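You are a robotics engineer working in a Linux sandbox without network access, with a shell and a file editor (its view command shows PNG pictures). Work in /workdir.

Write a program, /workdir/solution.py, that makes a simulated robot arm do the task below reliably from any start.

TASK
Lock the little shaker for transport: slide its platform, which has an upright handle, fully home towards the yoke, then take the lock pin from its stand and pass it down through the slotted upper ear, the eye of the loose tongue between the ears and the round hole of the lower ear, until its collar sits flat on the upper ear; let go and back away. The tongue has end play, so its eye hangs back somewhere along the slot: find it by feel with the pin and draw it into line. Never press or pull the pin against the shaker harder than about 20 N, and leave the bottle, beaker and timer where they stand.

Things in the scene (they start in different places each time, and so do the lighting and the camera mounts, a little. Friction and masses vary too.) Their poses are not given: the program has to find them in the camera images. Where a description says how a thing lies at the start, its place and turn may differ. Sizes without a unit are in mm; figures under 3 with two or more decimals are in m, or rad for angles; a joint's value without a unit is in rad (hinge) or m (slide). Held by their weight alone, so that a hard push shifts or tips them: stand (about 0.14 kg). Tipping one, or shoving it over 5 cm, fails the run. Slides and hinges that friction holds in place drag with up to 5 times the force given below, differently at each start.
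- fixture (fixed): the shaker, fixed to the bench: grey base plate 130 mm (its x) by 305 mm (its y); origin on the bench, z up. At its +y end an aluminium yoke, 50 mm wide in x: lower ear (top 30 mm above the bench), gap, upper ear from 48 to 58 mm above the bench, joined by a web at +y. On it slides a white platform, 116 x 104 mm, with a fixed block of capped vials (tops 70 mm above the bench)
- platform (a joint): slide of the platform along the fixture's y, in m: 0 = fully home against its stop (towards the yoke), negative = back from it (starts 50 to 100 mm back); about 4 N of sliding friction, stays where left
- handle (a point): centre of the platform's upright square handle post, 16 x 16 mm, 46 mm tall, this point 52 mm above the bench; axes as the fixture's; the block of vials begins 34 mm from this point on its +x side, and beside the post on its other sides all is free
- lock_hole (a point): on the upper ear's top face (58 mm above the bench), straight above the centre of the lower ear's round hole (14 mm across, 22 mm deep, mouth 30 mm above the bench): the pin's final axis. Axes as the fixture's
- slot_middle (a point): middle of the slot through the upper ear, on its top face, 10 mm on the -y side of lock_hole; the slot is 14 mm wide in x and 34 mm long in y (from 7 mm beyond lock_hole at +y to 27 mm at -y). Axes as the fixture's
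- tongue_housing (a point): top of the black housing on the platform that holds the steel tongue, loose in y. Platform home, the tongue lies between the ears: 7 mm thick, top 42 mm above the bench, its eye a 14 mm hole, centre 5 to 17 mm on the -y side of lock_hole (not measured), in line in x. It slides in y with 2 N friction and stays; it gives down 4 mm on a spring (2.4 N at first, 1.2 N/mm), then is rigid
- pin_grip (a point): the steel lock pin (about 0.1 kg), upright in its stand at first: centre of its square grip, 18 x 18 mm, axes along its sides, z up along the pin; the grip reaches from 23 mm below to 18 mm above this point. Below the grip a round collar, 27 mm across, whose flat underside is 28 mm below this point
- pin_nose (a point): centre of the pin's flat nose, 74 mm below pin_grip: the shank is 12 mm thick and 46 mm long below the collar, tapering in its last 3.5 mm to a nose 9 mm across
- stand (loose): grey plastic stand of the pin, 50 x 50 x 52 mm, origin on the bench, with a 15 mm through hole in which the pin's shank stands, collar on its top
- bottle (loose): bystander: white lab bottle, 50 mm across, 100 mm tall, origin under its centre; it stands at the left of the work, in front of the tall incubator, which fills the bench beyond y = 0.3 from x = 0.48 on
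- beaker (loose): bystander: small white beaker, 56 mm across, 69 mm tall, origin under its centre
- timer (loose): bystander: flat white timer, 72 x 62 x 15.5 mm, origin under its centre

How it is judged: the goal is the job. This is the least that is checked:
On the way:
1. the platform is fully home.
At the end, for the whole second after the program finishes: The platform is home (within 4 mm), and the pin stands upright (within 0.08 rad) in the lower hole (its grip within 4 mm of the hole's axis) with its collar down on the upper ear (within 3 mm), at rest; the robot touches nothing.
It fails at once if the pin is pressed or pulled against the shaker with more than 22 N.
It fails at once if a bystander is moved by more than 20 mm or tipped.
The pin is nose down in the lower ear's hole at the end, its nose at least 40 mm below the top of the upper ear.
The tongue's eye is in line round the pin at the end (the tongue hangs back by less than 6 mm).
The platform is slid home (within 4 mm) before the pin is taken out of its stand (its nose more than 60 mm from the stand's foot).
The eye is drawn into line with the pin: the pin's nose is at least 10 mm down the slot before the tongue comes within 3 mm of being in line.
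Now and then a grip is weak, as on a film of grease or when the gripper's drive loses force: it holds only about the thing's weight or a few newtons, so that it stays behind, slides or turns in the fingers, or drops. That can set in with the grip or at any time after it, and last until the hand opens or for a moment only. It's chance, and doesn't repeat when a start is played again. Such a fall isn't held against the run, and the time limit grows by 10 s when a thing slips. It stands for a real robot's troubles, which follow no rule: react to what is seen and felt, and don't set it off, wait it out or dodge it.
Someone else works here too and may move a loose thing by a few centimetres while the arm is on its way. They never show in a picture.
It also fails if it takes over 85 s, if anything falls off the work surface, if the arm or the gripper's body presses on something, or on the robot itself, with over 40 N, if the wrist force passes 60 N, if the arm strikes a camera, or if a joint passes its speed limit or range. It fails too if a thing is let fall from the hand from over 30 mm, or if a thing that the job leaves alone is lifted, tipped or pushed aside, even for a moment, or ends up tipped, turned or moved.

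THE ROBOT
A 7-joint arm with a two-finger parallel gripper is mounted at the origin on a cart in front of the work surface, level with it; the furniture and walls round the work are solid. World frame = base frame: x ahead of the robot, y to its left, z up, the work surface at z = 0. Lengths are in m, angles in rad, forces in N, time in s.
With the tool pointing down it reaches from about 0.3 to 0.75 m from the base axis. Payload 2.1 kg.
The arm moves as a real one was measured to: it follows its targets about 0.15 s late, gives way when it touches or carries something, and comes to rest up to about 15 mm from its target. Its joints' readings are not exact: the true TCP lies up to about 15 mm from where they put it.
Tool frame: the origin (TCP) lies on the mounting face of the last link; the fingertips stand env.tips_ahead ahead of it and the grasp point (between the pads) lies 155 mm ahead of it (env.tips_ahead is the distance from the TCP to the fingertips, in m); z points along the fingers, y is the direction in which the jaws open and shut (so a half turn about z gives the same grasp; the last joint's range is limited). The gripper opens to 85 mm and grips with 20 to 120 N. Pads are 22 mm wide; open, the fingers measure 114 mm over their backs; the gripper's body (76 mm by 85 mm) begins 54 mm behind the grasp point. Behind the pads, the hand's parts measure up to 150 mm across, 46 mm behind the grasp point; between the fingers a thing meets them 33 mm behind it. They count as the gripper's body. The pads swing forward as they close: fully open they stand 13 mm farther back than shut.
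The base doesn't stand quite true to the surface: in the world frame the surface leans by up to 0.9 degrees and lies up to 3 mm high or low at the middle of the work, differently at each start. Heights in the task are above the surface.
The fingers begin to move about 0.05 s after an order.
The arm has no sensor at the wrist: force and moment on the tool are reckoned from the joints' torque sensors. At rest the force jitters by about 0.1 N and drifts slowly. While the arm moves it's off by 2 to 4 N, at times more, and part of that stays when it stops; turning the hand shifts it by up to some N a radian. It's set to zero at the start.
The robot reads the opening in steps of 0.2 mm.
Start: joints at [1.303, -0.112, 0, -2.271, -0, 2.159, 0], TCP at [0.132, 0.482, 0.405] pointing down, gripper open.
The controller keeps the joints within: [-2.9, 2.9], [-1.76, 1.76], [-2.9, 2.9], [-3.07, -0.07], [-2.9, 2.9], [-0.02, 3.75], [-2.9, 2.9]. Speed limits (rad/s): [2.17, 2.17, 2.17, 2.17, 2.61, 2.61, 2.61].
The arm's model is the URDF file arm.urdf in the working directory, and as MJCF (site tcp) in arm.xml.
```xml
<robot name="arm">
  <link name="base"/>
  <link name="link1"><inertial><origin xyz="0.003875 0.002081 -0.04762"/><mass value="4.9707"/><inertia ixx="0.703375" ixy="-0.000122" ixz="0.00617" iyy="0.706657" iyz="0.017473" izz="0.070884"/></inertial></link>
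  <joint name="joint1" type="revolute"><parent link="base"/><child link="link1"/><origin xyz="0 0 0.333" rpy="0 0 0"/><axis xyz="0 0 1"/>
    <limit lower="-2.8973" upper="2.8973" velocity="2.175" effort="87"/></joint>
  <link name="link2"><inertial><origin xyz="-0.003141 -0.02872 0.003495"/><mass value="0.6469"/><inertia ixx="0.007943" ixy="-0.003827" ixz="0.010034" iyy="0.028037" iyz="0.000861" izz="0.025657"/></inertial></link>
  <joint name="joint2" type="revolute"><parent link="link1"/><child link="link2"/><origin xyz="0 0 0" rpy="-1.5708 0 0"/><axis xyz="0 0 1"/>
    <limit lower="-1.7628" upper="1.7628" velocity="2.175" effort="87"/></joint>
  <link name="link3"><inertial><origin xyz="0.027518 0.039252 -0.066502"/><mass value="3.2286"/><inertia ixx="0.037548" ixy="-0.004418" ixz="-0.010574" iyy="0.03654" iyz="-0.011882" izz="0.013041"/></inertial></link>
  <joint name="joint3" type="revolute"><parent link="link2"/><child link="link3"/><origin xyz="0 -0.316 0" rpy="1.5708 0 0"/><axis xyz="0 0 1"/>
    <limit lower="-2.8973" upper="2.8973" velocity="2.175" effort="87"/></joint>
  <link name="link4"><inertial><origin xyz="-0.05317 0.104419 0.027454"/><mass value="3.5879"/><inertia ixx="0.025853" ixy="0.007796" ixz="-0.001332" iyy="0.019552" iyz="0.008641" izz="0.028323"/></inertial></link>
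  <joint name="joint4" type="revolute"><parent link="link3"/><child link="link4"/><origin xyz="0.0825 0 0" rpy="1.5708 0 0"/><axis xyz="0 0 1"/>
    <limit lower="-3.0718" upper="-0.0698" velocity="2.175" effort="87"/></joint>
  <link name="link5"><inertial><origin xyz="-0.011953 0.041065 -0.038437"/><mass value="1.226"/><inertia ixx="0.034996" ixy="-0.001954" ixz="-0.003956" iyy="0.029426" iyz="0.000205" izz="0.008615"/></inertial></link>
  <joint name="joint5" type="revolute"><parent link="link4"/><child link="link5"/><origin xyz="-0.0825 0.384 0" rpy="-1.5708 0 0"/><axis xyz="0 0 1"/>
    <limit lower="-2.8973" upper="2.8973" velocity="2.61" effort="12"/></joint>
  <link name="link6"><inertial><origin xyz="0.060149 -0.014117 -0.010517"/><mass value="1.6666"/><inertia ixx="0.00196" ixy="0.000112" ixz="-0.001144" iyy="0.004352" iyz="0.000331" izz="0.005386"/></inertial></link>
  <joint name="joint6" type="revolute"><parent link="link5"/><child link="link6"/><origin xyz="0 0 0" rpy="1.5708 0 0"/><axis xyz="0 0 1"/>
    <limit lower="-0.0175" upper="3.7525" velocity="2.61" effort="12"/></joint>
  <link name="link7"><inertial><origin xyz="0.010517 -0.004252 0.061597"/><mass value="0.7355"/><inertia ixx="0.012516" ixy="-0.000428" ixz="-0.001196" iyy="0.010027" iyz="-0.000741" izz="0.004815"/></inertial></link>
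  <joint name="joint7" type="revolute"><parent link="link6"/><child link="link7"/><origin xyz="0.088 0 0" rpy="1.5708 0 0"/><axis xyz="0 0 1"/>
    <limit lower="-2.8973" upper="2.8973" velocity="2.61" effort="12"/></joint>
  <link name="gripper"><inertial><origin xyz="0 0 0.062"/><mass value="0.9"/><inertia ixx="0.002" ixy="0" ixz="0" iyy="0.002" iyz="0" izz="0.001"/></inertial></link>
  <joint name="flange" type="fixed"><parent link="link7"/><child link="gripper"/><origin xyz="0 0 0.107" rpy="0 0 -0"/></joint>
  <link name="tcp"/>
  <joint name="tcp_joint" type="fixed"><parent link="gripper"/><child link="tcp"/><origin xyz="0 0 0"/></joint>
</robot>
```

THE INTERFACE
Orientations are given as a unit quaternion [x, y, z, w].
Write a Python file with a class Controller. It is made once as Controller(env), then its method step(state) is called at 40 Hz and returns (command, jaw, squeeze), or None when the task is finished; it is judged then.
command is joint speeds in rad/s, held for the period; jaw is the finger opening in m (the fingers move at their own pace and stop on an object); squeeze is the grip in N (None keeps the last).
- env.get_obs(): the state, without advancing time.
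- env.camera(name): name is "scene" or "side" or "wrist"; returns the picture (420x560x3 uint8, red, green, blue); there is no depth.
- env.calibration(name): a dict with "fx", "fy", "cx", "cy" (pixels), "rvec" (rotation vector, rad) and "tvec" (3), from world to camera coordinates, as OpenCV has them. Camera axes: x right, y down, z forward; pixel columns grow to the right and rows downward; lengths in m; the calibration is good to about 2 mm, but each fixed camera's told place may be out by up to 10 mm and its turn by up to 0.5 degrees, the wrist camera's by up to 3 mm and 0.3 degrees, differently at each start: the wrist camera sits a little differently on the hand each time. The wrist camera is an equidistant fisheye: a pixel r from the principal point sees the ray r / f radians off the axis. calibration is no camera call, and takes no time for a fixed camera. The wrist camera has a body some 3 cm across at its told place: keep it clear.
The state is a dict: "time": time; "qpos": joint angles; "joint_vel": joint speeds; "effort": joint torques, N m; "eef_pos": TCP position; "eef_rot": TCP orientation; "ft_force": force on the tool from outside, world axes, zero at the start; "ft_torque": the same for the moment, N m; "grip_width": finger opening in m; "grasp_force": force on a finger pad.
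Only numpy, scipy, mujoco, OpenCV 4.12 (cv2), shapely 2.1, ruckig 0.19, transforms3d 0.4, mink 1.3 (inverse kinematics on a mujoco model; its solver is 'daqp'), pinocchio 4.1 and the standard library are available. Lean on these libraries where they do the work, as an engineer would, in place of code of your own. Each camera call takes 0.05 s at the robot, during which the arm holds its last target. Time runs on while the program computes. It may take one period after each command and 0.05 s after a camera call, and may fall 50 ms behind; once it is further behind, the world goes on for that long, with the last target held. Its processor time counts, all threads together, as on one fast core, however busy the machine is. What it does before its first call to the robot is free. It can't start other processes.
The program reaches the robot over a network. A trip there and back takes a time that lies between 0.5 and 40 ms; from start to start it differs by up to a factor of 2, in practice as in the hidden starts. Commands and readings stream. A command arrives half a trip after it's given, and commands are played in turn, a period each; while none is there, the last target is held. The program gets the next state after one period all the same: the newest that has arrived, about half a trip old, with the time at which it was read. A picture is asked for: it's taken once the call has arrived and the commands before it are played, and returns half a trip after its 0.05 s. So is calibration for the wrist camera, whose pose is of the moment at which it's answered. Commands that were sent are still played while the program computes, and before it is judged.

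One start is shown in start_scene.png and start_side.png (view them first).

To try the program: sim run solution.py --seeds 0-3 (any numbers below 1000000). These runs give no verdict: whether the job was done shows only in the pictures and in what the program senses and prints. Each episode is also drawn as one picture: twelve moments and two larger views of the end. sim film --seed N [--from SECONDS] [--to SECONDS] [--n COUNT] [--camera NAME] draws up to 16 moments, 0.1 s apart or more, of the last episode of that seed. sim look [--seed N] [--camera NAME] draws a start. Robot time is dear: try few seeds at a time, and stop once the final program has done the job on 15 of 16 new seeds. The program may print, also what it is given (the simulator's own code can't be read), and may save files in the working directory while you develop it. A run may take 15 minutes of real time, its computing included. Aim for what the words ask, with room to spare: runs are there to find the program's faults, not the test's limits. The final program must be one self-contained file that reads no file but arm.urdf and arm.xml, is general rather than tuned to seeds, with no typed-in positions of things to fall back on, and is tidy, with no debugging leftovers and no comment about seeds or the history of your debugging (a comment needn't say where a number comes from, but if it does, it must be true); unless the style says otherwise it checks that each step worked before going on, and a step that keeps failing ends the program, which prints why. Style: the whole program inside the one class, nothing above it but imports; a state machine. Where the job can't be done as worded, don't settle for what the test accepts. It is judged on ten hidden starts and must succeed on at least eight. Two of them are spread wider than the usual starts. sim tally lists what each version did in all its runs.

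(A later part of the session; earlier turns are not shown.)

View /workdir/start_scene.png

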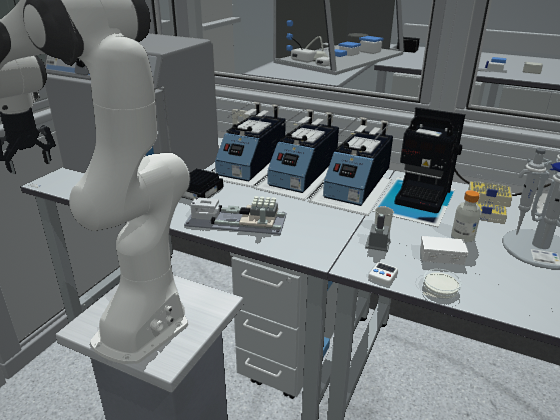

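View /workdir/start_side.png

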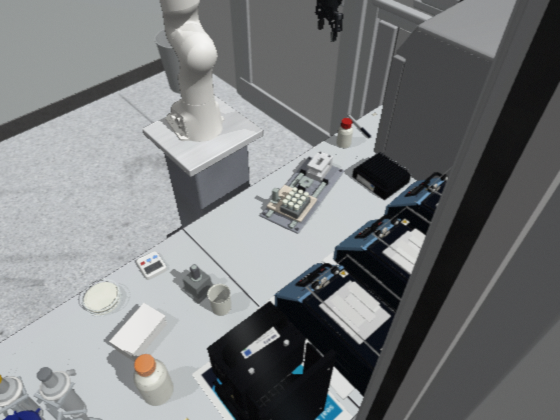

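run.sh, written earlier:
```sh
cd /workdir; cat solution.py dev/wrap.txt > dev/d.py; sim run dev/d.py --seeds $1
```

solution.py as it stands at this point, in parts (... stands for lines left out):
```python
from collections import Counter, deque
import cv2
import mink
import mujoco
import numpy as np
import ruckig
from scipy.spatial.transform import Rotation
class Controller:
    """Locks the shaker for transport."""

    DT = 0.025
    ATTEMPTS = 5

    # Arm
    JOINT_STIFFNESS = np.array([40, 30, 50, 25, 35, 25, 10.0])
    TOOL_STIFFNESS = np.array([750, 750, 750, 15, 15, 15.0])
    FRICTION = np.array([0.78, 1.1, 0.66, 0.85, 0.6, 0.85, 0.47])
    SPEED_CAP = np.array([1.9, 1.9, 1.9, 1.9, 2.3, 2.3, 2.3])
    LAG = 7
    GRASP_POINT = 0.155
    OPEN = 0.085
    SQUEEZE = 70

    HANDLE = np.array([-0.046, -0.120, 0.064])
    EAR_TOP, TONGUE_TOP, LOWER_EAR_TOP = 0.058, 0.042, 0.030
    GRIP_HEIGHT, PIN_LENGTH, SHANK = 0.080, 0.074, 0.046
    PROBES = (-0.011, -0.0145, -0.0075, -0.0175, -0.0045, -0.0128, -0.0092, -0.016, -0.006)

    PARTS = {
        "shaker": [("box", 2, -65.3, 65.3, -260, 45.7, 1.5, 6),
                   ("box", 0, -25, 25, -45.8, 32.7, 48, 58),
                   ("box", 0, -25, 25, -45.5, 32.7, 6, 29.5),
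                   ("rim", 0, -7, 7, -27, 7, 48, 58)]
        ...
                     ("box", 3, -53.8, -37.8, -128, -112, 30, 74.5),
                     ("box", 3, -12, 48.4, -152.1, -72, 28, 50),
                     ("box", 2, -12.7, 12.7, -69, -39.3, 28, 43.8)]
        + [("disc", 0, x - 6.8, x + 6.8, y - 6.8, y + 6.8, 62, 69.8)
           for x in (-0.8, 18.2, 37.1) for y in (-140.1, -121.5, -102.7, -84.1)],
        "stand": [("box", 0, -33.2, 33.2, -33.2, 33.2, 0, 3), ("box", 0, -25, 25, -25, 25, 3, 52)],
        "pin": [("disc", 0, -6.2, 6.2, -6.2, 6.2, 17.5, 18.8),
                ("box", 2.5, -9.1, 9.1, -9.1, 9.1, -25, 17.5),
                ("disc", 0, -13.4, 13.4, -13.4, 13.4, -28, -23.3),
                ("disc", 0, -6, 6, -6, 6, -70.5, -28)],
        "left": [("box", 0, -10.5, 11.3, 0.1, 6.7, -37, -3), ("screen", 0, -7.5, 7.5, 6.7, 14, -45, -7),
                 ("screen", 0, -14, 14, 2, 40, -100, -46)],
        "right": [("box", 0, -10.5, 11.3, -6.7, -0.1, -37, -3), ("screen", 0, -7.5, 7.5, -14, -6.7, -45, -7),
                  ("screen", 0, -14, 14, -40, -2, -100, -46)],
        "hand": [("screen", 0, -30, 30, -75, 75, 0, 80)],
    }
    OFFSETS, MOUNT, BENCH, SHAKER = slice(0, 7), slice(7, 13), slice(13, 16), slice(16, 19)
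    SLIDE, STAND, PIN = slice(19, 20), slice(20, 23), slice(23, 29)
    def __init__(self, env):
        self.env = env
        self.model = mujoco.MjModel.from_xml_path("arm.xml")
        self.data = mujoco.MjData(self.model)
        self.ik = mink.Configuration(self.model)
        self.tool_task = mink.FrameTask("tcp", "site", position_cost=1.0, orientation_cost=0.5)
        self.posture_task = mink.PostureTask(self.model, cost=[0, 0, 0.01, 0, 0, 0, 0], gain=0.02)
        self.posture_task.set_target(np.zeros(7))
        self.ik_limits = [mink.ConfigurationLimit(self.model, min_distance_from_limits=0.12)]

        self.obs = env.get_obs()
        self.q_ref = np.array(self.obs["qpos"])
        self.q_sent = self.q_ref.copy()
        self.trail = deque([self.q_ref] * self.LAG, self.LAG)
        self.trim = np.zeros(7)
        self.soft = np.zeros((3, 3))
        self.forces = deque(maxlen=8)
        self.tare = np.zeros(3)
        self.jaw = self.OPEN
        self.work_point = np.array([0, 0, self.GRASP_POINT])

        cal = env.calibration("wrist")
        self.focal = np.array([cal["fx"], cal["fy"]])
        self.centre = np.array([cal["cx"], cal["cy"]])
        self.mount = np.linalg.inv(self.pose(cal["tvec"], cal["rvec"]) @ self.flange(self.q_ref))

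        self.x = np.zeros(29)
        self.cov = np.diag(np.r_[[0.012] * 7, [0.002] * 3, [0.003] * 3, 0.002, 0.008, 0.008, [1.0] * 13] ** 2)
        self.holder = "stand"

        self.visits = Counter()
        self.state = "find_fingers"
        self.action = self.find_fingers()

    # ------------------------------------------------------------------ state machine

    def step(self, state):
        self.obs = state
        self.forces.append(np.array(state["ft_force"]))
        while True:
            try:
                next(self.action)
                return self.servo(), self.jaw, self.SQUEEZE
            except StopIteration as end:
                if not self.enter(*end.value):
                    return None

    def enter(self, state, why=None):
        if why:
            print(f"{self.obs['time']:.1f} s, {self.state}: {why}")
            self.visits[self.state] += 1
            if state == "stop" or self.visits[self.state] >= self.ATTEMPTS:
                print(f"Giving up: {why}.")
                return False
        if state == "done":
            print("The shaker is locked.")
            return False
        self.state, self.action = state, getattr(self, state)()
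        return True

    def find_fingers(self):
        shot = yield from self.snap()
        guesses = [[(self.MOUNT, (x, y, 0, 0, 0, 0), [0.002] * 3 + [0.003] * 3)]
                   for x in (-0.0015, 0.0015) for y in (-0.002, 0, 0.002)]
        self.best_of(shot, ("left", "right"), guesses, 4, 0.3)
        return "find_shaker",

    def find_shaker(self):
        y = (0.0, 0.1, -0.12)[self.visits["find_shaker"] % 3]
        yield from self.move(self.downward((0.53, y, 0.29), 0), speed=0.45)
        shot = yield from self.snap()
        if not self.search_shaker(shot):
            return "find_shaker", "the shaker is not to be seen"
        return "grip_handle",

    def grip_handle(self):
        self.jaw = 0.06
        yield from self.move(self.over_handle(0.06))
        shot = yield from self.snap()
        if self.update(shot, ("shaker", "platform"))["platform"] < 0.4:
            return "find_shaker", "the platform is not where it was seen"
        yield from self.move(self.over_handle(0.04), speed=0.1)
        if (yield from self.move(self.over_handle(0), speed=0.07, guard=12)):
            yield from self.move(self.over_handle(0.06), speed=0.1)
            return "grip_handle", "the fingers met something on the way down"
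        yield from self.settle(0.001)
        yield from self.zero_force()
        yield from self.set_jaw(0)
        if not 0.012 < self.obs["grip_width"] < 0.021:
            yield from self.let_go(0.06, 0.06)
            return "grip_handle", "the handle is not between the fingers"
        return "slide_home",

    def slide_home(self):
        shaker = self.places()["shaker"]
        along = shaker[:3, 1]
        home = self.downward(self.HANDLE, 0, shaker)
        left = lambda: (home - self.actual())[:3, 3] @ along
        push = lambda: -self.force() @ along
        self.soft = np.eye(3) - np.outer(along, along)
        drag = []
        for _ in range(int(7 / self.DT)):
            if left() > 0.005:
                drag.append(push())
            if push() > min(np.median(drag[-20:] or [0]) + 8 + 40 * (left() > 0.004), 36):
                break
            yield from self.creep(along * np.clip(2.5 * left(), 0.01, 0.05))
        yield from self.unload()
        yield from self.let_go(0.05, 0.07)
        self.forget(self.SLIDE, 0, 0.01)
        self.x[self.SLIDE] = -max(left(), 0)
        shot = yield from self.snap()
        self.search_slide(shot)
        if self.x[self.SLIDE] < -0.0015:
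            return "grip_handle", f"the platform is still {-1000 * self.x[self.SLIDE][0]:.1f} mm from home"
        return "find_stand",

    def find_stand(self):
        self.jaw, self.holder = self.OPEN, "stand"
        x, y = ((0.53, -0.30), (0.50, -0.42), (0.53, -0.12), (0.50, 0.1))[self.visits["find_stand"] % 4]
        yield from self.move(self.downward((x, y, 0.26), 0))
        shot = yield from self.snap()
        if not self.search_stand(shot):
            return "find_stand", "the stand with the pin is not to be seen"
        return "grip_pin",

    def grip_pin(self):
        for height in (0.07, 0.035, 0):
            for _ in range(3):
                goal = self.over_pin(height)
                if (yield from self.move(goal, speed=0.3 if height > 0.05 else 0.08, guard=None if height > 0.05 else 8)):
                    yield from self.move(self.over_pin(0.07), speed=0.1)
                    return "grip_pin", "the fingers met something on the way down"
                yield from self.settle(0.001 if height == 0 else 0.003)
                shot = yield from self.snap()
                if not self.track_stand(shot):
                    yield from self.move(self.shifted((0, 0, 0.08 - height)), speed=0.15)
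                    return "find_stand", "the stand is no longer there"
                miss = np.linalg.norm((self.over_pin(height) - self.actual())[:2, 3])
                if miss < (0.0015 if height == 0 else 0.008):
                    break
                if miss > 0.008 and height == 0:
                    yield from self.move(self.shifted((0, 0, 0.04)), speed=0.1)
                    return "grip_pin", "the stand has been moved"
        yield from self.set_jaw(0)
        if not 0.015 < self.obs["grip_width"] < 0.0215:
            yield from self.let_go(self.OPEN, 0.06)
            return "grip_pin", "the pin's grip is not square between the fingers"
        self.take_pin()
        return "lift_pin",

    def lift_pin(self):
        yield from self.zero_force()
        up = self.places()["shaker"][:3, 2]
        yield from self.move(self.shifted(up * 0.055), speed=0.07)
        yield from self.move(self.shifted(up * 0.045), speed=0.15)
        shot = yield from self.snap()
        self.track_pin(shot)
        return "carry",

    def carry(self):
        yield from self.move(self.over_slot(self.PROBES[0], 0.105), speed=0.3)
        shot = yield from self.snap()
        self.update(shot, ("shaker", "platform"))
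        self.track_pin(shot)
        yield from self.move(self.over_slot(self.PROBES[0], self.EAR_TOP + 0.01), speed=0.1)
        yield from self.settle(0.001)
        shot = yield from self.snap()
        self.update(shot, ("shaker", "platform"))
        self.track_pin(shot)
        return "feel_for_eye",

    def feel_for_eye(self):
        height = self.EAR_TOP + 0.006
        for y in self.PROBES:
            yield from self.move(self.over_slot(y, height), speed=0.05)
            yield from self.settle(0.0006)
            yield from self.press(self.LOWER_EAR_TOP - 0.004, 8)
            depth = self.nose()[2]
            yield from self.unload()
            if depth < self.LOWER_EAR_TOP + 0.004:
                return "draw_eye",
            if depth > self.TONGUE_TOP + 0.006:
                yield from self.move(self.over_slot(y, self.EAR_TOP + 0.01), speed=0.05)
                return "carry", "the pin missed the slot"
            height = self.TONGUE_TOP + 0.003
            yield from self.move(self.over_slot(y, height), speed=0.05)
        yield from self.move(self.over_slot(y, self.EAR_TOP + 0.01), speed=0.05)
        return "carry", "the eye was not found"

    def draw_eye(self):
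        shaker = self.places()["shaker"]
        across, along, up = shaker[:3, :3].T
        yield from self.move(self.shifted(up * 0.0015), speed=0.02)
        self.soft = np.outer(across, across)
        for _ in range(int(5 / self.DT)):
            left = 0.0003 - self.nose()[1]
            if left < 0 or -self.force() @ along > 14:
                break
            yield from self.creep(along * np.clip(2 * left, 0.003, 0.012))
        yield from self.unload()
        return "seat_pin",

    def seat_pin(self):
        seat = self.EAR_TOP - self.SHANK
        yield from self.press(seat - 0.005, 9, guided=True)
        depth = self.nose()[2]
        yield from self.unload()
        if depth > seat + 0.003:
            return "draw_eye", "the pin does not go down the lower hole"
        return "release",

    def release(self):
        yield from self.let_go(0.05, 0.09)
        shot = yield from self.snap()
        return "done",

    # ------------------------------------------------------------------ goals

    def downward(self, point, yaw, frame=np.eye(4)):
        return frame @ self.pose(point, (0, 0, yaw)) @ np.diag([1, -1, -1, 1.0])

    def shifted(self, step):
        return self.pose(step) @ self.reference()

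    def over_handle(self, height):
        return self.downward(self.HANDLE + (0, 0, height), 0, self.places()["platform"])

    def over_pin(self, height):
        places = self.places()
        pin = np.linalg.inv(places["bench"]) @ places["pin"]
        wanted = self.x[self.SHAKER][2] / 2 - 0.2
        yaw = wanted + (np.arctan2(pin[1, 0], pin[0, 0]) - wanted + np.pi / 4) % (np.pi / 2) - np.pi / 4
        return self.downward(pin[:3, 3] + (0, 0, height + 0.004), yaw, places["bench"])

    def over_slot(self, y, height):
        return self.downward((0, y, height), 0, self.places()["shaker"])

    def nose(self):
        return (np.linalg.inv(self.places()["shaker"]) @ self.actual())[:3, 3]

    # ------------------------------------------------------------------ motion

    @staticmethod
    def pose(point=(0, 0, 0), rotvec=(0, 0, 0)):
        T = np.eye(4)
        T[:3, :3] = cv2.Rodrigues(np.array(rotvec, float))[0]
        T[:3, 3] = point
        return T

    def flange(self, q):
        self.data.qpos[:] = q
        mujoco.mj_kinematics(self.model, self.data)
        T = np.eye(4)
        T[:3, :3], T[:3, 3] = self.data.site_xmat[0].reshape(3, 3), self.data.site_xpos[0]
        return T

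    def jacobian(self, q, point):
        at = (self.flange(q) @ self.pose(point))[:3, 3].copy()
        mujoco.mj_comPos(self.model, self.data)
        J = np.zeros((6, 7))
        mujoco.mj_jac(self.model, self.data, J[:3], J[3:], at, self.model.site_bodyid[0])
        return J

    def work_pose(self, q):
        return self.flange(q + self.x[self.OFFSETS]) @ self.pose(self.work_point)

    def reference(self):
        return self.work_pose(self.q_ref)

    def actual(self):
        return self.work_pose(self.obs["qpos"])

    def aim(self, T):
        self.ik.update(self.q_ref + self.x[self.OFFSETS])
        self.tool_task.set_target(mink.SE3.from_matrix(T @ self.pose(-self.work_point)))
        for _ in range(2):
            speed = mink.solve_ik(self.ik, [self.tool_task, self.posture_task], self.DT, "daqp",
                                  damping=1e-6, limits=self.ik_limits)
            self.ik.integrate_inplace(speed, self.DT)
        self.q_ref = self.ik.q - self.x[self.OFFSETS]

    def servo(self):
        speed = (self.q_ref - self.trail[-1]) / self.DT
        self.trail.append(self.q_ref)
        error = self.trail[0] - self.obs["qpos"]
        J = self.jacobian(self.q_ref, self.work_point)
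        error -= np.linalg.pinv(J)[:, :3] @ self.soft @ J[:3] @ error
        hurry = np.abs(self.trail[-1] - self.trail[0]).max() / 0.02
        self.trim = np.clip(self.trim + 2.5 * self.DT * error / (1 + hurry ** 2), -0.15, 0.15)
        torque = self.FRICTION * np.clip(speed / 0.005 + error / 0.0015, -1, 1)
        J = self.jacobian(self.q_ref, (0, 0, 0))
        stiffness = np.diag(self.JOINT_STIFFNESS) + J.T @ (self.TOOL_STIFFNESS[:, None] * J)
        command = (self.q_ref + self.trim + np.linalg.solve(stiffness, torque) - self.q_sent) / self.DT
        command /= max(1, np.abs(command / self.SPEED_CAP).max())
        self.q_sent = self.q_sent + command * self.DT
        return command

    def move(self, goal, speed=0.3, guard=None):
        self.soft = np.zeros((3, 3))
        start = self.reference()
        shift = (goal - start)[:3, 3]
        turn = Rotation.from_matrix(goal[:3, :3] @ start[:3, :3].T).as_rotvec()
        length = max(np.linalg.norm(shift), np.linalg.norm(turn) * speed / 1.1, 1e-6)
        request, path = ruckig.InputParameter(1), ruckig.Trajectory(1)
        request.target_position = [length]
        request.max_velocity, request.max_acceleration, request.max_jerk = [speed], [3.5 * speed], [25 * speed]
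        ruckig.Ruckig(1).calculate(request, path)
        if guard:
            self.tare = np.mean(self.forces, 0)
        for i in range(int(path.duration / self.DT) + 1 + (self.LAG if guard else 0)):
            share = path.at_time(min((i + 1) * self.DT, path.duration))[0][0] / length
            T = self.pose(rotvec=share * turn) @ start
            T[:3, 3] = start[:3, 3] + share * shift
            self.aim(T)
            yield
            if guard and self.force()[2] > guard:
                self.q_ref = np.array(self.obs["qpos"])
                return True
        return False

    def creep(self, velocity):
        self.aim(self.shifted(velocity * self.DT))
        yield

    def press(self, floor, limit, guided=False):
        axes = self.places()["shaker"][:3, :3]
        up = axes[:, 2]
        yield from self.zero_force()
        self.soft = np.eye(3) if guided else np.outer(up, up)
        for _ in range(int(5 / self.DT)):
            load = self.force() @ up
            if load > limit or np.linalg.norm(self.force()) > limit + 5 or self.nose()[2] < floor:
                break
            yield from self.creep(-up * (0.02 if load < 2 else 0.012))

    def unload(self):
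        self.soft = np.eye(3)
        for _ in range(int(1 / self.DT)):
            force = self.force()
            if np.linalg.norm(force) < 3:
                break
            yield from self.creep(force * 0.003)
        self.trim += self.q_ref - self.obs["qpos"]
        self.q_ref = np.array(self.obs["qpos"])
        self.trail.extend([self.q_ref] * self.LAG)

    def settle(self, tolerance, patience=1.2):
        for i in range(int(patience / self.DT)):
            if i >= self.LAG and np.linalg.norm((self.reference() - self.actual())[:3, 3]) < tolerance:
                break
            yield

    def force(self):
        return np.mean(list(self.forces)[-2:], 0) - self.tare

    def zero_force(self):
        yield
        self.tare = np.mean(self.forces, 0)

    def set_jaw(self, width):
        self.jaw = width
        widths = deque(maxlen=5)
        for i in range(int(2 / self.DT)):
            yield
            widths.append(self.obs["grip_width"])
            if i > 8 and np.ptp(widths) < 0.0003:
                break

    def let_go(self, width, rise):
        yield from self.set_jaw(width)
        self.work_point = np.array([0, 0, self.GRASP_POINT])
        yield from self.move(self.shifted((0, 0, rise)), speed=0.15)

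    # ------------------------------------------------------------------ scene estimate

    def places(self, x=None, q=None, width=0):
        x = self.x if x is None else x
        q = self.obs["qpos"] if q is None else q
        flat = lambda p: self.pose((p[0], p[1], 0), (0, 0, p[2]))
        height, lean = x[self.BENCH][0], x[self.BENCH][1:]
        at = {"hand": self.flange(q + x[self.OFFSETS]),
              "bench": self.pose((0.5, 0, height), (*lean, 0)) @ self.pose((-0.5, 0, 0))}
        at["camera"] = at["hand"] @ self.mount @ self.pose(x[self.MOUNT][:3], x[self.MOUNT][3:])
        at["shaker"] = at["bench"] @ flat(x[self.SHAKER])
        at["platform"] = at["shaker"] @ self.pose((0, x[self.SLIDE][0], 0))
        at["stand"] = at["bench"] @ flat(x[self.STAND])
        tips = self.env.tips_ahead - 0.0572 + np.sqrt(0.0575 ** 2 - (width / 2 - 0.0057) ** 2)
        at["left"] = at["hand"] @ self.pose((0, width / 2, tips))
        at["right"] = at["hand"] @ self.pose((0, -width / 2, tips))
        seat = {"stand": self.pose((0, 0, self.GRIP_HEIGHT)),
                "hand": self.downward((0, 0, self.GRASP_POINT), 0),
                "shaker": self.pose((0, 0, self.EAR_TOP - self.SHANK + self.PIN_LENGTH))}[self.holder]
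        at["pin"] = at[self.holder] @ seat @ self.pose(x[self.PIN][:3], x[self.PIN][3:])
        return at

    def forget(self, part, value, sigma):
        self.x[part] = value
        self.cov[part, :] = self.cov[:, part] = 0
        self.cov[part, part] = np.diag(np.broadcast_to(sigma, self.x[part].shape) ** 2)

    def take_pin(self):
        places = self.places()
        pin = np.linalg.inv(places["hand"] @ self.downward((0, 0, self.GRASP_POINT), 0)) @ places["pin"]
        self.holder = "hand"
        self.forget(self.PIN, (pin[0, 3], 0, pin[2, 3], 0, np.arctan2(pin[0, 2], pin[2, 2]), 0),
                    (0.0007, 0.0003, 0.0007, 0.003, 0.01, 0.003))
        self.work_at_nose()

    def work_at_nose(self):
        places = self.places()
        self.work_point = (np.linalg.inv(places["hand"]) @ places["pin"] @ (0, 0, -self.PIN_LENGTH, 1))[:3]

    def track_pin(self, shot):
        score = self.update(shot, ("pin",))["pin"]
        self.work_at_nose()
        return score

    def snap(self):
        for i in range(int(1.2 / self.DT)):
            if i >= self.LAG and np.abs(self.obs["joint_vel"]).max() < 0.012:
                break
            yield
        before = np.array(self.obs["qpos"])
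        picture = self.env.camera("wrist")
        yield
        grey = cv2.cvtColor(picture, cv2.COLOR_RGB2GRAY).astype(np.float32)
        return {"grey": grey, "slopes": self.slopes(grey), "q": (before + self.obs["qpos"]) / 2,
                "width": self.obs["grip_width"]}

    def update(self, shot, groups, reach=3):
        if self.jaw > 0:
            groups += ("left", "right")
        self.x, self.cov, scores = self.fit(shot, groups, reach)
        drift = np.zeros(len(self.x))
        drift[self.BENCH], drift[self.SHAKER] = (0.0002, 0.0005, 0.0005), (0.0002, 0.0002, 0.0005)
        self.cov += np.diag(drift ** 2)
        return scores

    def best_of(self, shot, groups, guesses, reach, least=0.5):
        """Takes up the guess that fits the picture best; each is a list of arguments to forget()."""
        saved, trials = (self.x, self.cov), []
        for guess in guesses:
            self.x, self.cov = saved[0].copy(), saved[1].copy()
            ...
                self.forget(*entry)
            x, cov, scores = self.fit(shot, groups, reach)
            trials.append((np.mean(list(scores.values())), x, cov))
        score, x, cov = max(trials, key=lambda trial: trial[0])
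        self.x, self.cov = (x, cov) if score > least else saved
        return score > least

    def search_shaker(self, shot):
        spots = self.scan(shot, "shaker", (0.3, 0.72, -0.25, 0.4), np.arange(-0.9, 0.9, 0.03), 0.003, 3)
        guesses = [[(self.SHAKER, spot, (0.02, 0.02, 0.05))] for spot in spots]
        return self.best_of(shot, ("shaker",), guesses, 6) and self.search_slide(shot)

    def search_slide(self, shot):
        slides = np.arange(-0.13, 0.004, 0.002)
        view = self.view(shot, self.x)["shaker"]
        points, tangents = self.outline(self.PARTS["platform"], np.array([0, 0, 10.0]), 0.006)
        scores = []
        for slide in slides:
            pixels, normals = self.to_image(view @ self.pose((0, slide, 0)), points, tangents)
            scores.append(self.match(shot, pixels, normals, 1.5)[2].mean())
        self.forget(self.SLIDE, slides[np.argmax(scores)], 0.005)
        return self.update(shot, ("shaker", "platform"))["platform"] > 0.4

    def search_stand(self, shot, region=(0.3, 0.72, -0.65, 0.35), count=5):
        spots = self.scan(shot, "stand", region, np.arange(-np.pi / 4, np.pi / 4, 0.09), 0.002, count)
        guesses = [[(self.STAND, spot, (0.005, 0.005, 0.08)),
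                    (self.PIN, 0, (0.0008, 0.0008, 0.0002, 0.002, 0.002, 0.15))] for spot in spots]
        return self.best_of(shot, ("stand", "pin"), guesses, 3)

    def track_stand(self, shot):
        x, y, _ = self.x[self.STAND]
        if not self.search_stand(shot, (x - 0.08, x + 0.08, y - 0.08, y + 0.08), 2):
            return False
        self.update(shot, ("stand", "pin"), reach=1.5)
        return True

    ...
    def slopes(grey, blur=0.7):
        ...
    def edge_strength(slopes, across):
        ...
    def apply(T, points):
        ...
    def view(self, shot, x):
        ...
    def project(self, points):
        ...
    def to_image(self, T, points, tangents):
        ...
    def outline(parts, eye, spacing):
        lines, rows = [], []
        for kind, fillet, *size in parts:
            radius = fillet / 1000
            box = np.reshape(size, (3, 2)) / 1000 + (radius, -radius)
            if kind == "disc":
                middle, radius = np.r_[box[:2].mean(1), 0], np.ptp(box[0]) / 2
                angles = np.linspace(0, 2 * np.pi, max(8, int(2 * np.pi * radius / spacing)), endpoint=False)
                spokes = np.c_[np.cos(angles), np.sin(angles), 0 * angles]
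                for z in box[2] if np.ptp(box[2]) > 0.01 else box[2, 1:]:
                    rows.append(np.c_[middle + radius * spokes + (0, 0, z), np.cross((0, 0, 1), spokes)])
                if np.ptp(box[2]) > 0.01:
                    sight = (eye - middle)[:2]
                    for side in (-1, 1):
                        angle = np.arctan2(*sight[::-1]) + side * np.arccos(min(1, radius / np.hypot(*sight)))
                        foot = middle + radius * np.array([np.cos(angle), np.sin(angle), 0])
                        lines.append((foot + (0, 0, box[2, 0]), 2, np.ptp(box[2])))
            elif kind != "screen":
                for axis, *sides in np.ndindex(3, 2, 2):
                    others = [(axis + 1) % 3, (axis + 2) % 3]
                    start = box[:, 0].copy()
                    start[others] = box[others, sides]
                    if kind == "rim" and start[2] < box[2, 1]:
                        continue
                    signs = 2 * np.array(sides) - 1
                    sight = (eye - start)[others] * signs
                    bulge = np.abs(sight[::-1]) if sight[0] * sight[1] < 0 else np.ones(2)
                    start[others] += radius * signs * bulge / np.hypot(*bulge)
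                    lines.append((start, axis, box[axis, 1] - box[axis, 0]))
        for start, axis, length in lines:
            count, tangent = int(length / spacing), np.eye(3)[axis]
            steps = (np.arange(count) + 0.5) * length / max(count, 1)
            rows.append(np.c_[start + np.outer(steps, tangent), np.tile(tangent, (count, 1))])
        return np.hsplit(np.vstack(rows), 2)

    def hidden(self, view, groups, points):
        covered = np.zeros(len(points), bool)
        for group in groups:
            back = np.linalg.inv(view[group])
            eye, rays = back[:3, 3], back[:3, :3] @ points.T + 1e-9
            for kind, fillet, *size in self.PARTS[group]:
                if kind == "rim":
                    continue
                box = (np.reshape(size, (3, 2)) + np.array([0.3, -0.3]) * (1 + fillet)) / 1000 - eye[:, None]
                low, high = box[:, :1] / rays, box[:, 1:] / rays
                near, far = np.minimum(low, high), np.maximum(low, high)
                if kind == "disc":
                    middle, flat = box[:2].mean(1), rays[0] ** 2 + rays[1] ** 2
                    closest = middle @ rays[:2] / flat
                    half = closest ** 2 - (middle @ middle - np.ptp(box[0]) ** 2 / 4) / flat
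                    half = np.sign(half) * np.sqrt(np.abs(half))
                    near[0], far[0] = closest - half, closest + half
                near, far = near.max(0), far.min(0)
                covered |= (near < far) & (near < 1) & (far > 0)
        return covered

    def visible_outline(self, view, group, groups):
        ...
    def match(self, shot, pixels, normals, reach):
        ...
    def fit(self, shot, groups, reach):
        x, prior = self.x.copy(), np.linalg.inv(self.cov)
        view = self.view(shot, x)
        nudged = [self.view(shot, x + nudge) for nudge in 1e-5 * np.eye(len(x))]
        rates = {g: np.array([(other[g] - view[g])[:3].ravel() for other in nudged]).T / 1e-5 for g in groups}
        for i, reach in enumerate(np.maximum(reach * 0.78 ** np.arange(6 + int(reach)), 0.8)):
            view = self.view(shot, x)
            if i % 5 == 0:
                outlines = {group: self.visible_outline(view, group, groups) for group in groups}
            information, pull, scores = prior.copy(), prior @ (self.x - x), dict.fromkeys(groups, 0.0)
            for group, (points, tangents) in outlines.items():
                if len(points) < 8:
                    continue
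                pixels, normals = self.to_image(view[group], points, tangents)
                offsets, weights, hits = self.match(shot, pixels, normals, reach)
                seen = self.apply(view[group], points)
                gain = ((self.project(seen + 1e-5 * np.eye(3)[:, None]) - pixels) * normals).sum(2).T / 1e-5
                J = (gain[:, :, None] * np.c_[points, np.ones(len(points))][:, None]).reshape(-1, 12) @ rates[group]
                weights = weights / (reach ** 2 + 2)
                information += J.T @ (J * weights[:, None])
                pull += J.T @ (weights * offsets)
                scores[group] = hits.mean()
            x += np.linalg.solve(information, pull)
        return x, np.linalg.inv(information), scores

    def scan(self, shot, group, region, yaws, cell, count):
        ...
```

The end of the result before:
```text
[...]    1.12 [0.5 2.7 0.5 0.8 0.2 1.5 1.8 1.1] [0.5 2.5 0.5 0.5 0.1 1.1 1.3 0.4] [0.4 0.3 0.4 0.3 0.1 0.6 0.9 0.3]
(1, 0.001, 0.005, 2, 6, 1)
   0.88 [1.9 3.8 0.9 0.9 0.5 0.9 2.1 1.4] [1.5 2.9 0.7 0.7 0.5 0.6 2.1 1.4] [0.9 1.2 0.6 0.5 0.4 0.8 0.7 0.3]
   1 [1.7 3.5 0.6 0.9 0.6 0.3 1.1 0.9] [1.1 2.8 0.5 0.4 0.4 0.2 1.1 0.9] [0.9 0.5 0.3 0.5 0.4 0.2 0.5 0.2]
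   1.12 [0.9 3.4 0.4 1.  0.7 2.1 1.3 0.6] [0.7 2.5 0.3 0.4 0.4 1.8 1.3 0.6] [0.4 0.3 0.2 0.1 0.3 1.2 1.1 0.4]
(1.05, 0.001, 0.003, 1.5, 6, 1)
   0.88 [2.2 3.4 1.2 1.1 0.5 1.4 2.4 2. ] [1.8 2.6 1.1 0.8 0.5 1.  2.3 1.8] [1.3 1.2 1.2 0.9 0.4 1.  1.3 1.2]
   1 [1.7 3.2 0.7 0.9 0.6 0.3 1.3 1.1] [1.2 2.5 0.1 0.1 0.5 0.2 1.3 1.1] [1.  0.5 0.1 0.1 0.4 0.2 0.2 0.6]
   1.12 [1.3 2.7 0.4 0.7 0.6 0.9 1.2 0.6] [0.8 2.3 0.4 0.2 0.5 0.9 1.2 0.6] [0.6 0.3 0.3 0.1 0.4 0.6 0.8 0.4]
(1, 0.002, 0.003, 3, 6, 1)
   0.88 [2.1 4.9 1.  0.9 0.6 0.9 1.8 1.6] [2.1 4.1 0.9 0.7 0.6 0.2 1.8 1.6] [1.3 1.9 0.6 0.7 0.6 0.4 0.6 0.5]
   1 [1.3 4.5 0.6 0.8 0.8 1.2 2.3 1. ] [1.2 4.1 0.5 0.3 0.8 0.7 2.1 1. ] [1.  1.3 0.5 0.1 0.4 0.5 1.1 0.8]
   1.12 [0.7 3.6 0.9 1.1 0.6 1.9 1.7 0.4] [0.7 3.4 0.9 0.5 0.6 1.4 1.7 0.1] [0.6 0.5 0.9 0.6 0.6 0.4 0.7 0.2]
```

```bash
cd /workdir; python - <<'E'
s=open('solution.py').read()
def rep(a,b,n=1):
    global s
    assert s.count(a)>=1,a
    s=s.replace(a,b)
def between(a,b,new):
    global s
    i=s.index(a); j=s.index(b,i); s=s[:i]+new+s[j:]
between("    JOINT_STIFFNESS","    SPEED_CAP",'''    JOINT_STIFFNESS = np.array([40, 30, 50, 27, 38, 23, 11.0])
    JOINT_DAMPING = np.array([4.7, 6.5, 5.5, 5.2, 3, 1.6, 1.0])
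    TOOL_STIFFNESS = np.array([600, 600, 600, 14, 14, 14.0])
    TOOL_DAMPING = np.array([23, 23, 23, 1.8, 1.8, 1.8])
    FRICTION = np.array([0.74, 0.95, 0.66, 0.79, 0.8, 0.81, 0.5])
''')
rep("LAG = 7","LAG = 6")
rep('''("box", 2.5, -9.1, 9.1, -9.1, 9.1, -25, 17.5),
                ("disc", 0, -13.4, 13.4, -13.4, 13.4, -28, -23.3),''','''("box", 2.5, -9.1, 9.1, -9.1, 9.1, -23.3, 17.5),
                ("disc", 0, -13.4, 13.4, -13.4, 13.4, -28, -23),''')
rep("for z in box[2] if np.ptp(box[2]) > 0.01 else box[2, 1:]:","for z in box[2] if kind == \"rod\" else box[2, 1:]:")
rep("if np.ptp(box[2]) > 0.01:","if kind == \"rod\":")
rep('if kind == "disc":','if kind in ("disc", "rod"):')
rep('("disc", 0, -13.4','("rod", 0, -13.4'); rep('("disc", 0, -6, 6','("rod", 0, -6, 6')
rep('''        self.trim = np.zeros(7)
''','''        self.trim, self.free_trim = np.zeros(7), np.zeros(7)
        self.speed, self.acceleration = np.zeros(7), np.zeros(7)
''')
rep('''        self.jaw = self.OPEN
        self.work_point = np.array([0, 0, self.GRASP_POINT])
''','''        self.jaw = self.OPEN
        self.grasp = self.pose((0, 0, self.GRASP_POINT), (np.pi, 0, 0))
        self.tool = self.grasp
        self.probe = 0
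''')
rep("[[0.012] * 7","[[0.015] * 7")
between("    def find_shaker(self):","    # ------------------------------------------------------------------ motion",'''    def find_shaker(self):
        y = (0.0, 0.1, -0.12)[self.setbacks["find_shaker"] % 3]
        yield from self.move(self.pose((0.53, y, 0.29)), 0.5)
        shot = yield from self.snap()
        if not self.search_shaker(shot):
            return "find_shaker", "the shaker is not to be seen"
        return "grip_handle"

    def grip_handle(self):
        self.jaw = 0.055
        yield from self.move(self.over_handle(0.045), 0.35)
        shot = yield from self.snap()
        if not self.update(shot, ("shaker", "platform")):
            return "find_shaker", "the platform is not where it was seen"
        yield from self.move(self.over_handle(0.035), 0.1)
        if not (yield from self.move(self.over_handle(0), 0.07, guard=10)):
            yield from self.rise(0.045)
            return "grip_handle", "the fingers met something on the way down"
        yield from self.settle(0.0015)
        yield from self.close()
        if not self.grip_is_firm(0.016):
            yield from self.let_go(0.055, 0.045)
            return "grip_handle", "the handle is not firmly gripped"
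        return "slide_home"

    def slide_home(self):
        shaker = self.places()["shaker"]
        along, home = shaker[:3, 1], self.apply(shaker, self.HANDLE)
        self.soft = np.eye(3) - np.outer(along, along)
        drag = deque([0], 20)
        for i in range(int(6 / self.DT)):
            left, push = (home - self.actual()[:3, 3]) @ along, -self.force() @ along
            if left > 0.004:
                drag.append(push)
            if push > 34 or push > np.median(drag) + 6 and left < 0.002 or not self.grip_is_firm(0.016):
                break
            yield from self.creep(along * min(max(2.5 * left, 0.014), 0.05, 0.005 * (i + 1)))
        yield from self.relax()
        yield from self.let_go(0.05, 0.07)
        shot = yield from self.snap()
        if not self.search_slide(shot):
            return "find_shaker", "the platform is not to be seen"
        if self.x[self.SLIDE][0] < -0.0015:
            return "grip_handle", f"the platform is still {-1000 * self.x[self.SLIDE][0]:.1f} mm from home"
        return "find_stand"

    def find_stand(self):
        self.jaw, self.holder, self.tool = self.OPEN, "stand", self.grasp
        x, y = ((0.53, -0.30), (0.50, -0.42), (0.53, -0.12), (0.50, 0.1))[self.setbacks["find_stand"] % 4]
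        yield from self.move(self.pose((x, y, 0.26)), 0.4)
        shot = yield from self.snap()
        self.update(shot, ("shaker", "platform"))
        if not self.search_stand(shot):
            return "find_stand", "the stand with the pin is not to be seen"
        return "reach_pin"

    def reach_pin(self):
        """Hovers over the pin and goes down round it, looking each time in case the stand has been moved."""
        for height, leeway in ((0.04, 0.008), (0, 0.0015)):
            for _ in range(3):
                if height:
                    yield from self.move(self.over_pin(height), 0.3)
                elif not (yield from self.move(self.over_pin(0), 0.06, guard=7)):
                    yield from self.rise(0.04)
                    return "reach_pin", "the fingers met something on the way down"
                yield from self.settle(0.003 if height else 0.001)
                shot = yield from self.snap()
                if not self.track_stand(shot):
                    yield from self.rise(0.06)
                    return "find_stand", "the stand is no longer there"
                miss = np.linalg.norm((self.over_pin(height) - self.actual())[:2, 3])
                if miss < leeway:
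                    break
                if miss > 0.008 and not height:
                    yield from self.rise(0.04)
                    return "reach_pin", "the stand has been moved"
        return "lift_pin"

    def lift_pin(self):
        yield from self.close()
        if not self.grip_is_firm(0.018):
            yield from self.let_go(self.OPEN, 0.04)
            return "reach_pin", "the pin is not firmly gripped"
        self.take_pin()
        seated = self.actual()
        yield from self.rise(0.03, 0.06)
        grip = yield from self.check_pin()
        if grip == "firm":
            return "carry_pin"
        if grip == "slipped":
            yield from self.press(self.nose(seated)[2], 4, guided=True)
        yield from self.let_go(self.OPEN, 0.04)
        self.holder = "stand"
        return "reach_pin", "the pin slipped as it was lifted"

    def carry_pin(self):
        yield from self.rise(self.CARRY_HEIGHT - self.nose()[2], 0.12)
        yield from self.move(self.over_slot(self.PROBES[self.probe], self.CARRY_HEIGHT), 0.25)
        return "aim_pin"

    def aim_pin(self):
        for height in (None, self.EAR_TOP + 0.008):
            if height:
                yield from self.move(self.over_slot(self.PROBES[self.probe], height), 0.06)
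            if (yield from self.check_pin(("shaker", "platform"))) == "lost":
                return "find_stand", "the pin has dropped"
        yield from self.move(self.over_slot(self.PROBES[self.probe], self.EAR_TOP + 0.005), 0.04)
        return "feel_for_eye"

    def feel_for_eye(self):
        """One touch through the slot: the nose stops on the tongue, or passes through its eye."""
        yield from self.settle(0.0008, 0.8)
        yield from self.press(self.LOWER_EAR_TOP, 7)
        pressed = self.nose()[2]
        yield from self.relax()
        grip = yield from self.check_pin()
        if grip == "lost":
            return "find_stand", "the pin has dropped"
        if self.nose()[2] > self.EAR_TOP - 0.006:
            yield from self.rise(0.012, 0.04)
            return "aim_pin", "the pin missed the slot"
        if grip == "slipped":
            return "renew_grip", "the pin slipped in the slot"
        if pressed < self.LOWER_EAR_TOP + 0.0035:
            return "draw_eye"
        self.probe += 1
        if self.probe == len(self.PROBES):
            return "stop", "the eye was not found anywhere along the slot"
        return "next_touch"

    def next_touch(self):
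        height = self.TONGUE_TOP + 0.004
        yield from self.move(self.over_slot(self.nose()[1], height), 0.04)
        yield from self.wait_for(lambda: self.nose()[2] > height - 0.002, 1.0)
        yield from self.move(self.over_slot(self.PROBES[self.probe], height), 0.03)
        return "feel_for_eye"

    def renew_grip(self):
        """Takes a new grip while the pin stands on its nose in the slot, kept upright by the parted fingers."""
        nose = self.nose()
        yield from self.set_jaw(0.026)
        self.tool = self.grasp
        yield from self.move(self.over_slot(nose[1], nose[2] + self.PIN_LENGTH + self.GRIP_OFFSET), 0.04)
        yield from self.settle(0.001)
        yield from self.close()
        self.forget(self.PIN, (0, 0, -self.GRIP_OFFSET, 0, 0, 0), self.HELD_DOUBT)
        if (yield from self.check_pin()) == "lost":
            return "check_lock", "the pin was not caught again"
        self.slipped = False
        depth = self.nose()[2]
        if depth < self.LOWER_EAR_TOP - 0.004:
            return "seat_pin"
        return "draw_eye" if depth < self.LOWER_EAR_TOP + 0.0035 else "next_touch"

    def draw_eye(self):
        across, along, up = self.places()["shaker"][:3, :3].T
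        yield from self.move(self.over_slot(self.nose()[1], self.LOWER_EAR_TOP + 0.0015), 0.02)
        self.soft = np.outer(across, across)
        for _ in range(int(5 / self.DT)):
            left = -self.nose()[1]
            if left < 0.0002 or -self.force() @ along > 14 or not self.grip_is_firm(0.018):
                break
            yield from self.creep(along * np.clip(1.5 * left, 0.003, 0.01))
        yield from self.relax()
        return "seat_pin"

    def seat_pin(self):
        yield from self.press(self.SEAT - 0.004, 7, guided=True, expected=self.SEAT)
        yield from self.relax()
        grip = yield from self.check_pin()
        if grip == "lost" or self.nose()[2] < self.SEAT + 0.0015:
            return "check_lock"
        if grip == "slipped":
            return "renew_grip", "the pin slipped on its way down"
        if self.nose()[2] < self.LOWER_EAR_TOP - 0.004:
            return "seat_pin", "the pin sticks in the lower hole"
        return "draw_eye", "the pin does not enter the lower hole"

    def check_lock(self):
        yield from self.let_go(0.055, 0.08)
        shot = yield from self.snap()
        self.holder = "shaker"
        guesses = [[(self.PIN, (0, 0, 0, 0, 0, 0), (0.001, 0.001, 0.003, 0.005, 0.005, 0.1))]]
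        self.update(shot, ("shaker", "platform"))
        if not self.best_of(shot, ("pin",), guesses, (3,), 0.35):
            return "stop", "the pin is not seen in the lock hole"
        return "done"

    # ------------------------------------------------------------------ goals

    def shifted(self, step):
        return self.pose(step) @ self.reference()

    def over_handle(self, height):
        return self.places()["platform"] @ self.pose(self.HANDLE + (0, 0, height))

    def over_pin(self, height):
        places = self.places()
        pin = np.linalg.inv(places["bench"]) @ places["pin"]
        wanted = self.x[self.SHAKER][2] / 2 - 0.2
        yaw = wanted + (np.arctan2(pin[1, 0], pin[0, 0]) - wanted + np.pi / 4) % (np.pi / 2) - np.pi / 4
        return places["bench"] @ self.pose(pin[:3, 3] + (0, 0, height + self.GRIP_OFFSET), (0, 0, yaw))

    def over_slot(self, y, height):
        return self.places()["shaker"] @ self.pose((0, y, height))

    def nose(self, T=None):
        return (np.linalg.inv(self.places()["shaker"]) @ (self.actual() if T is None else T))[:3, 3]

''')
rep("self.visits","self.setbacks")
rep("if not self.enter(*end.value):","if not self.enter(*np.atleast_1d(end.value).tolist()):")
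rep("    PROBES = (","""    SEAT = EAR_TOP - SHANK
    GRIP_OFFSET, CARRY_HEIGHT = 0.003, 0.1
    HELD_DOUBT = (0.0007, 0.0003, 0.0007, 0.003, 0.008, 0.003)
    PROBES = (""")
rep("        self.probe = 0\n","        self.probe = 0\n        self.slipped = False\n")
rep("@ self.pose(self.work_point)","@ self.tool")
rep("T @ self.pose(-self.work_point)","T @ np.linalg.inv(self.tool)")
between("    def servo(self):","    # ------------------------------------------------------------------ scene",'''    def servo(self):
        speed = (self.q_ref - self.trail[-1]) / self.DT
        self.acceleration += 0.5 * ((speed - self.speed) / self.DT - self.acceleration)
        self.speed = speed
        self.trail.append(self.q_ref)
        error = self.trail[0] - self.obs["qpos"]
        J = self.jacobian(self.q_ref, self.tool[:3, 3])
        error -= np.linalg.pinv(J)[:, :3] @ self.soft @ J[:3] @ error
        hurry = np.abs(self.trail[-1] - self.trail[0]).max() / 0.02
        self.trim = np.clip(self.trim + 2.2 * self.DT * error / (1 + hurry ** 2), -0.15, 0.15)

        J = self.jacobian(self.q_ref, (0, 0, 0))
        torque = np.zeros(7)
        mujoco.mj_makeM(self.model, self.data)
        mujoco.mj_mulM(self.model, self.data, torque, 0.8 * self.acceleration)
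        torque += self.JOINT_DAMPING * speed + J.T @ (self.TOOL_DAMPING * (J @ speed))
        torque += self.FRICTION * np.clip(speed / 0.005 + error / 0.001, -1, 1)
        stiffness = np.diag(self.JOINT_STIFFNESS) + J.T @ (self.TOOL_STIFFNESS[:, None] * J)
        command = (self.q_ref + self.trim + np.linalg.solve(stiffness, torque) - self.q_sent) / self.DT
        command /= max(1, np.abs(command / self.SPEED_CAP).max())
        self.q_sent = self.q_sent + command * self.DT
        return command

    def move(self, goal, speed, guard=None):
        self.soft = np.zeros((3, 3))
        start = self.reference()
        shift = (goal - start)[:3, 3]
        turn = Rotation.from_matrix(goal[:3, :3] @ start[:3, :3].T).as_rotvec()
        length = max(np.linalg.norm(shift), np.linalg.norm(turn) * speed / min(1.1, 8 * speed), 1e-6)
        request, path = ruckig.InputParameter(1), ruckig.Trajectory(1)
        request.target_position = [length]
        request.max_velocity, request.max_acceleration, request.max_jerk = [speed], [3 * speed], [20 * speed]
        ruckig.Ruckig(1).calculate(request, path)
        if guard:
            self.mark_free()
        for i in range(int(path.duration / self.DT) + 1 + (self.LAG if guard else 0)):
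            share = path.at_time(min((i + 1) * self.DT, path.duration))[0][0] / length
            T = self.pose(rotvec=share * turn) @ start
            T[:3, 3] = start[:3, 3] + share * shift
            self.aim(T)
            yield
            if guard and self.force()[2] > guard:
                yield from self.relax()
                return False
        return True

    def rise(self, height, speed=0.15):
        yield from self.move(self.shifted(self.places()["bench"][:3, 2] * height), speed)

    def creep(self, velocity):
        self.aim(self.shifted(velocity * self.DT))
        yield

    def press(self, floor, limit, guided=False, expected=None):
        up = self.places()["bench"][:3, 2]
        expected = floor if expected is None else expected
        self.mark_free()
        self.soft = np.eye(3) if guided else np.outer(up, up)
        for i in range(int(5 / self.DT)):
            force, depth = self.force(), self.nose()[2]
            if force @ up > limit or np.linalg.norm(force) > limit + 5 or depth < floor + 0.002:
                break
            yield from self.creep(-up * min(0.018 if depth > expected + 0.005 else 0.011, 0.004 * (i + 1)))

    def mark_free(self):
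        self.tare = np.mean(self.forces, 0)
        self.free_trim = self.trim.copy()

    def relax(self):
        self.soft = np.eye(3)
        self.trim = self.free_trim.copy()
        self.q_ref = np.array(self.obs["qpos"])
        self.trail.extend([self.q_ref] * self.LAG)
        for _ in range(self.LAG):
            yield

    def wait_for(self, condition, patience):
        for i in range(int(patience / self.DT)):
            if i >= self.LAG and condition():
                break
            yield

    def settle(self, tolerance, patience=1.0):
        yield from self.wait_for(
            lambda: np.linalg.norm((self.reference() - self.actual())[:3, 3]) < tolerance, patience)

    def force(self):
        return np.mean(list(self.forces)[-2:], 0) - self.tare

    def set_jaw(self, width):
        self.jaw = width
        widths = deque(maxlen=4)
        for i in range(int(2 / self.DT)):
            yield
            widths.append(self.obs["grip_width"])
            if i > 8 and np.ptp(widths) < 0.0003:
                break

    def close(self):
        self.mark_free()
        self.soft = np.eye(3)
        yield from self.set_jaw(0)

    def grip_is_firm(self, width):
        return abs(self.obs["grip_width"] - width) < 0.003 and self.obs["grasp_force"] > self.SQUEEZE / 3

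    def let_go(self, width, height):
        yield from self.set_jaw(width)
        self.tool = self.grasp
        yield from self.rise(height)

''')
rep('''"hand": self.downward((0, 0, self.GRASP_POINT), 0),''','''"hand": self.grasp,''')
rep("self.EAR_TOP - self.SHANK + self.PIN_LENGTH","self.SEAT + self.PIN_LENGTH")
between("    def take_pin(self):","    def snap(self):",'''    def take_pin(self):
        places = self.places()
        pin = np.linalg.inv(places["hand"] @ self.grasp) @ places["pin"]
        self.holder, self.slipped = "hand", False
        self.forget(self.PIN, (pin[0, 3], 0, pin[2, 3], 0, np.arctan2(pin[0, 2], pin[2, 2]), 0), self.HELD_DOUBT)
        self.work_at_nose()

    def work_at_nose(self):
        x, y, z, _, tilt, _ = self.x[self.PIN]
        self.tool = self.grasp @ self.pose((x, y, z), (0, tilt, 0)) @ self.pose((0, 0, -self.PIN_LENGTH))

    def check_pin(self, also=()):
        """Looks at the pin in the hand. Returns "firm", "slipped" (since it was gripped) or "lost"."""
        shot = yield from self.snap()
        if also:
            self.update(shot, also)
        if shot["width"] < 0.008:
            return "lost"
        x, cov, score = self.fit(shot, ("pin",), 1.5)
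        before = self.x[self.PIN].copy()
        loose = (0.003, 0.0004, 0.005, 0.005, 0.08, 0.005)
        seen = self.best_of(shot, ("pin",), [[(self.PIN, before, loose)]], (4,), 0.5)
        if not seen:
            guesses = [[(self.PIN, before + (0, 0, slide, 0, tilt, 0), loose)]
                       for slide in (0.008, 0, -0.008, -0.016, -0.024) for tilt in (-0.3, -0.15, 0, 0.15, 0.3)]
            seen = self.best_of(shot, ("pin",), guesses, (4,), max(score + 0.05, 0.35))
        change = np.abs(self.x[self.PIN] - before)
        if change[:3].max() > 0.002 or change[4] > 0.035:
            self.slipped = True
        elif score > 0.3:
            self.x, self.cov = x, cov
        elif not seen:
            return "lost"
        self.slipped |= not self.grip_is_firm(0.018)
        self.work_at_nose()
        return "slipped" if self.slipped else "firm"

''')
rep('''        for i in range(int(1.2 / self.DT)):
            if i >= self.LAG and np.abs(self.obs["joint_vel"]).max() < 0.012:
                break
            yield
''','''        yield from self.wait_for(lambda: np.abs(self.obs["joint_vel"]).max() < 0.015, 1.0)
''')
between("    def update(self","    def search_shaker",'''    def update(self, shot, groups):
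        drift = np.zeros(len(self.x))
        drift[self.BENCH], drift[self.SHAKER] = (0.0004, 0.001, 0.001), (0.0004, 0.0004, 0.001)
        self.cov += np.diag(drift ** 2)
        return self.best_of(shot, groups, [[]], (2, 6))

    def best_of(self, shot, groups, guesses, reaches, least=0.42):
        """Takes up the guess that fits the picture best; each is a list of arguments to forget()."""
        saved, trials = (self.x, self.cov), []
        for guess in guesses:
            self.x, self.cov = saved[0].copy(), saved[1].copy()
            for entry in guess:
                self.forget(*entry)
            trials += [self.fit(shot, groups, reach) for reach in reaches]
        x, cov, score = max(trials, key=lambda trial: trial[2])
        self.x, self.cov = (x, cov) if score > least else saved
        return score > least

''')
rep('''guesses, 4, 0.3)
        return "find_shaker",''','''guesses, (4,), 0.3)
        return "find_shaker"''')
rep("guesses, 6) and","guesses, (6,)) and"); rep("guesses, 3)\n","guesses, (3,))\n")
rep('''return self.update(shot, ("shaker", "platform"))["platform"] > 0.4''','''return self.update(shot, ("shaker", "platform"))''')
rep('''        if not self.search_stand(shot, (x - 0.08, x + 0.08, y - 0.08, y + 0.08), 2):
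            return False
        self.update(shot, ("stand", "pin"), reach=1.5)
        return True
''','''        return self.search_stand(shot, (x - 0.08, x + 0.08, y - 0.08, y + 0.08), 2)
''')
rep('''        x, prior = self.x.copy(), np.linalg.inv(self.cov)
''','''        x, prior = self.x.copy(), np.linalg.inv(self.cov)
        wanted = groups
        if self.jaw > 0:
            groups = tuple(dict.fromkeys(groups + ("left", "right")))
''')
rep("return x, np.linalg.inv(information), scores","return x, np.linalg.inv(information), np.mean([scores[group] for group in wanted])")
rep('''                pixels, normals = self.to_image(view[group], points, tangents)
                offsets, weights, hits = self.match(shot, pixels, normals, reach)''','''                pixels, normals = self.to_image(view[group], points, tangents)
                offsets, weights, hits = self.match(shot, pixels, normals, reach if group in wanted else 1)''')
open('solution.py','w').write(s)
w=open('dev/wrap.txt').read()
w=w.replace("{k:round(float(v),2) for k,v in r[2].items()}","groups,reach,round(float(r[2]),2)").replace("def unload","def relax").replace("super().unload","super().relax")
open('dev/wrap.txt','w').write(w)
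E
bash dev/run.sh 0,2,3
```

```text
seed 0: ran (36.08 s, 3.01 s of it while the program computed)
  peaks (forces smoothed over 0.04 s; joint_speed as a share of its limit): {'wrist_N': 19.41, 'joint_speed': 0.56}
  printed:
    /workdir/dev/d.py:663: RuntimeWarning: divide by zero encountered in scalar divide
      angle = np.arctan2(*sight[::-1]) + side * np.arccos(min(1, radius / np.hypot(*sight)))
    data/r_15381030.pkl
    26.5 s, feel_for_eye: the pin slipped in the slot
    The shaker is locked.
seed 2: ran (40.67 s, 2.06 s of it while the program computed)
  peaks (forces smoothed over 0.04 s; joint_speed as a share of its limit): {'wrist_N': 17.18, 'joint_speed': 0.56}
  printed:
    /workdir/dev/d.py:663: RuntimeWarning: divide by zero encountered in scalar divide
      angle = np.arctan2(*sight[::-1]) + side * np.arccos(min(1, radius / np.hypot(*sight)))
    data/r_15381173.pkl
    The shaker is locked.
seed 3: ran (33.72 s, 2.09 s of it while the program computed)
  peaks (forces smoothed over 0.04 s; joint_speed as a share of its limit): {'wrist_N': 14.19, 'joint_speed': 0.56}
  printed:
    /workdir/dev/d.py:663: RuntimeWarning: divide by zero encountered in scalar divide
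      angle = np.arctan2(*sight[::-1]) + side * np.arccos(min(1, radius / np.hypot(*sight)))
    data/r_15381627.pkl
    The shaker is locked.
seed 0 drawn, picture: /workdir/pics/film_9_0.png
seed 2 drawn, picture: /workdir/pics/film_9_2.png
seed 3 drawn, picture: /workdir/pics/film_9_3.png
3 run
```

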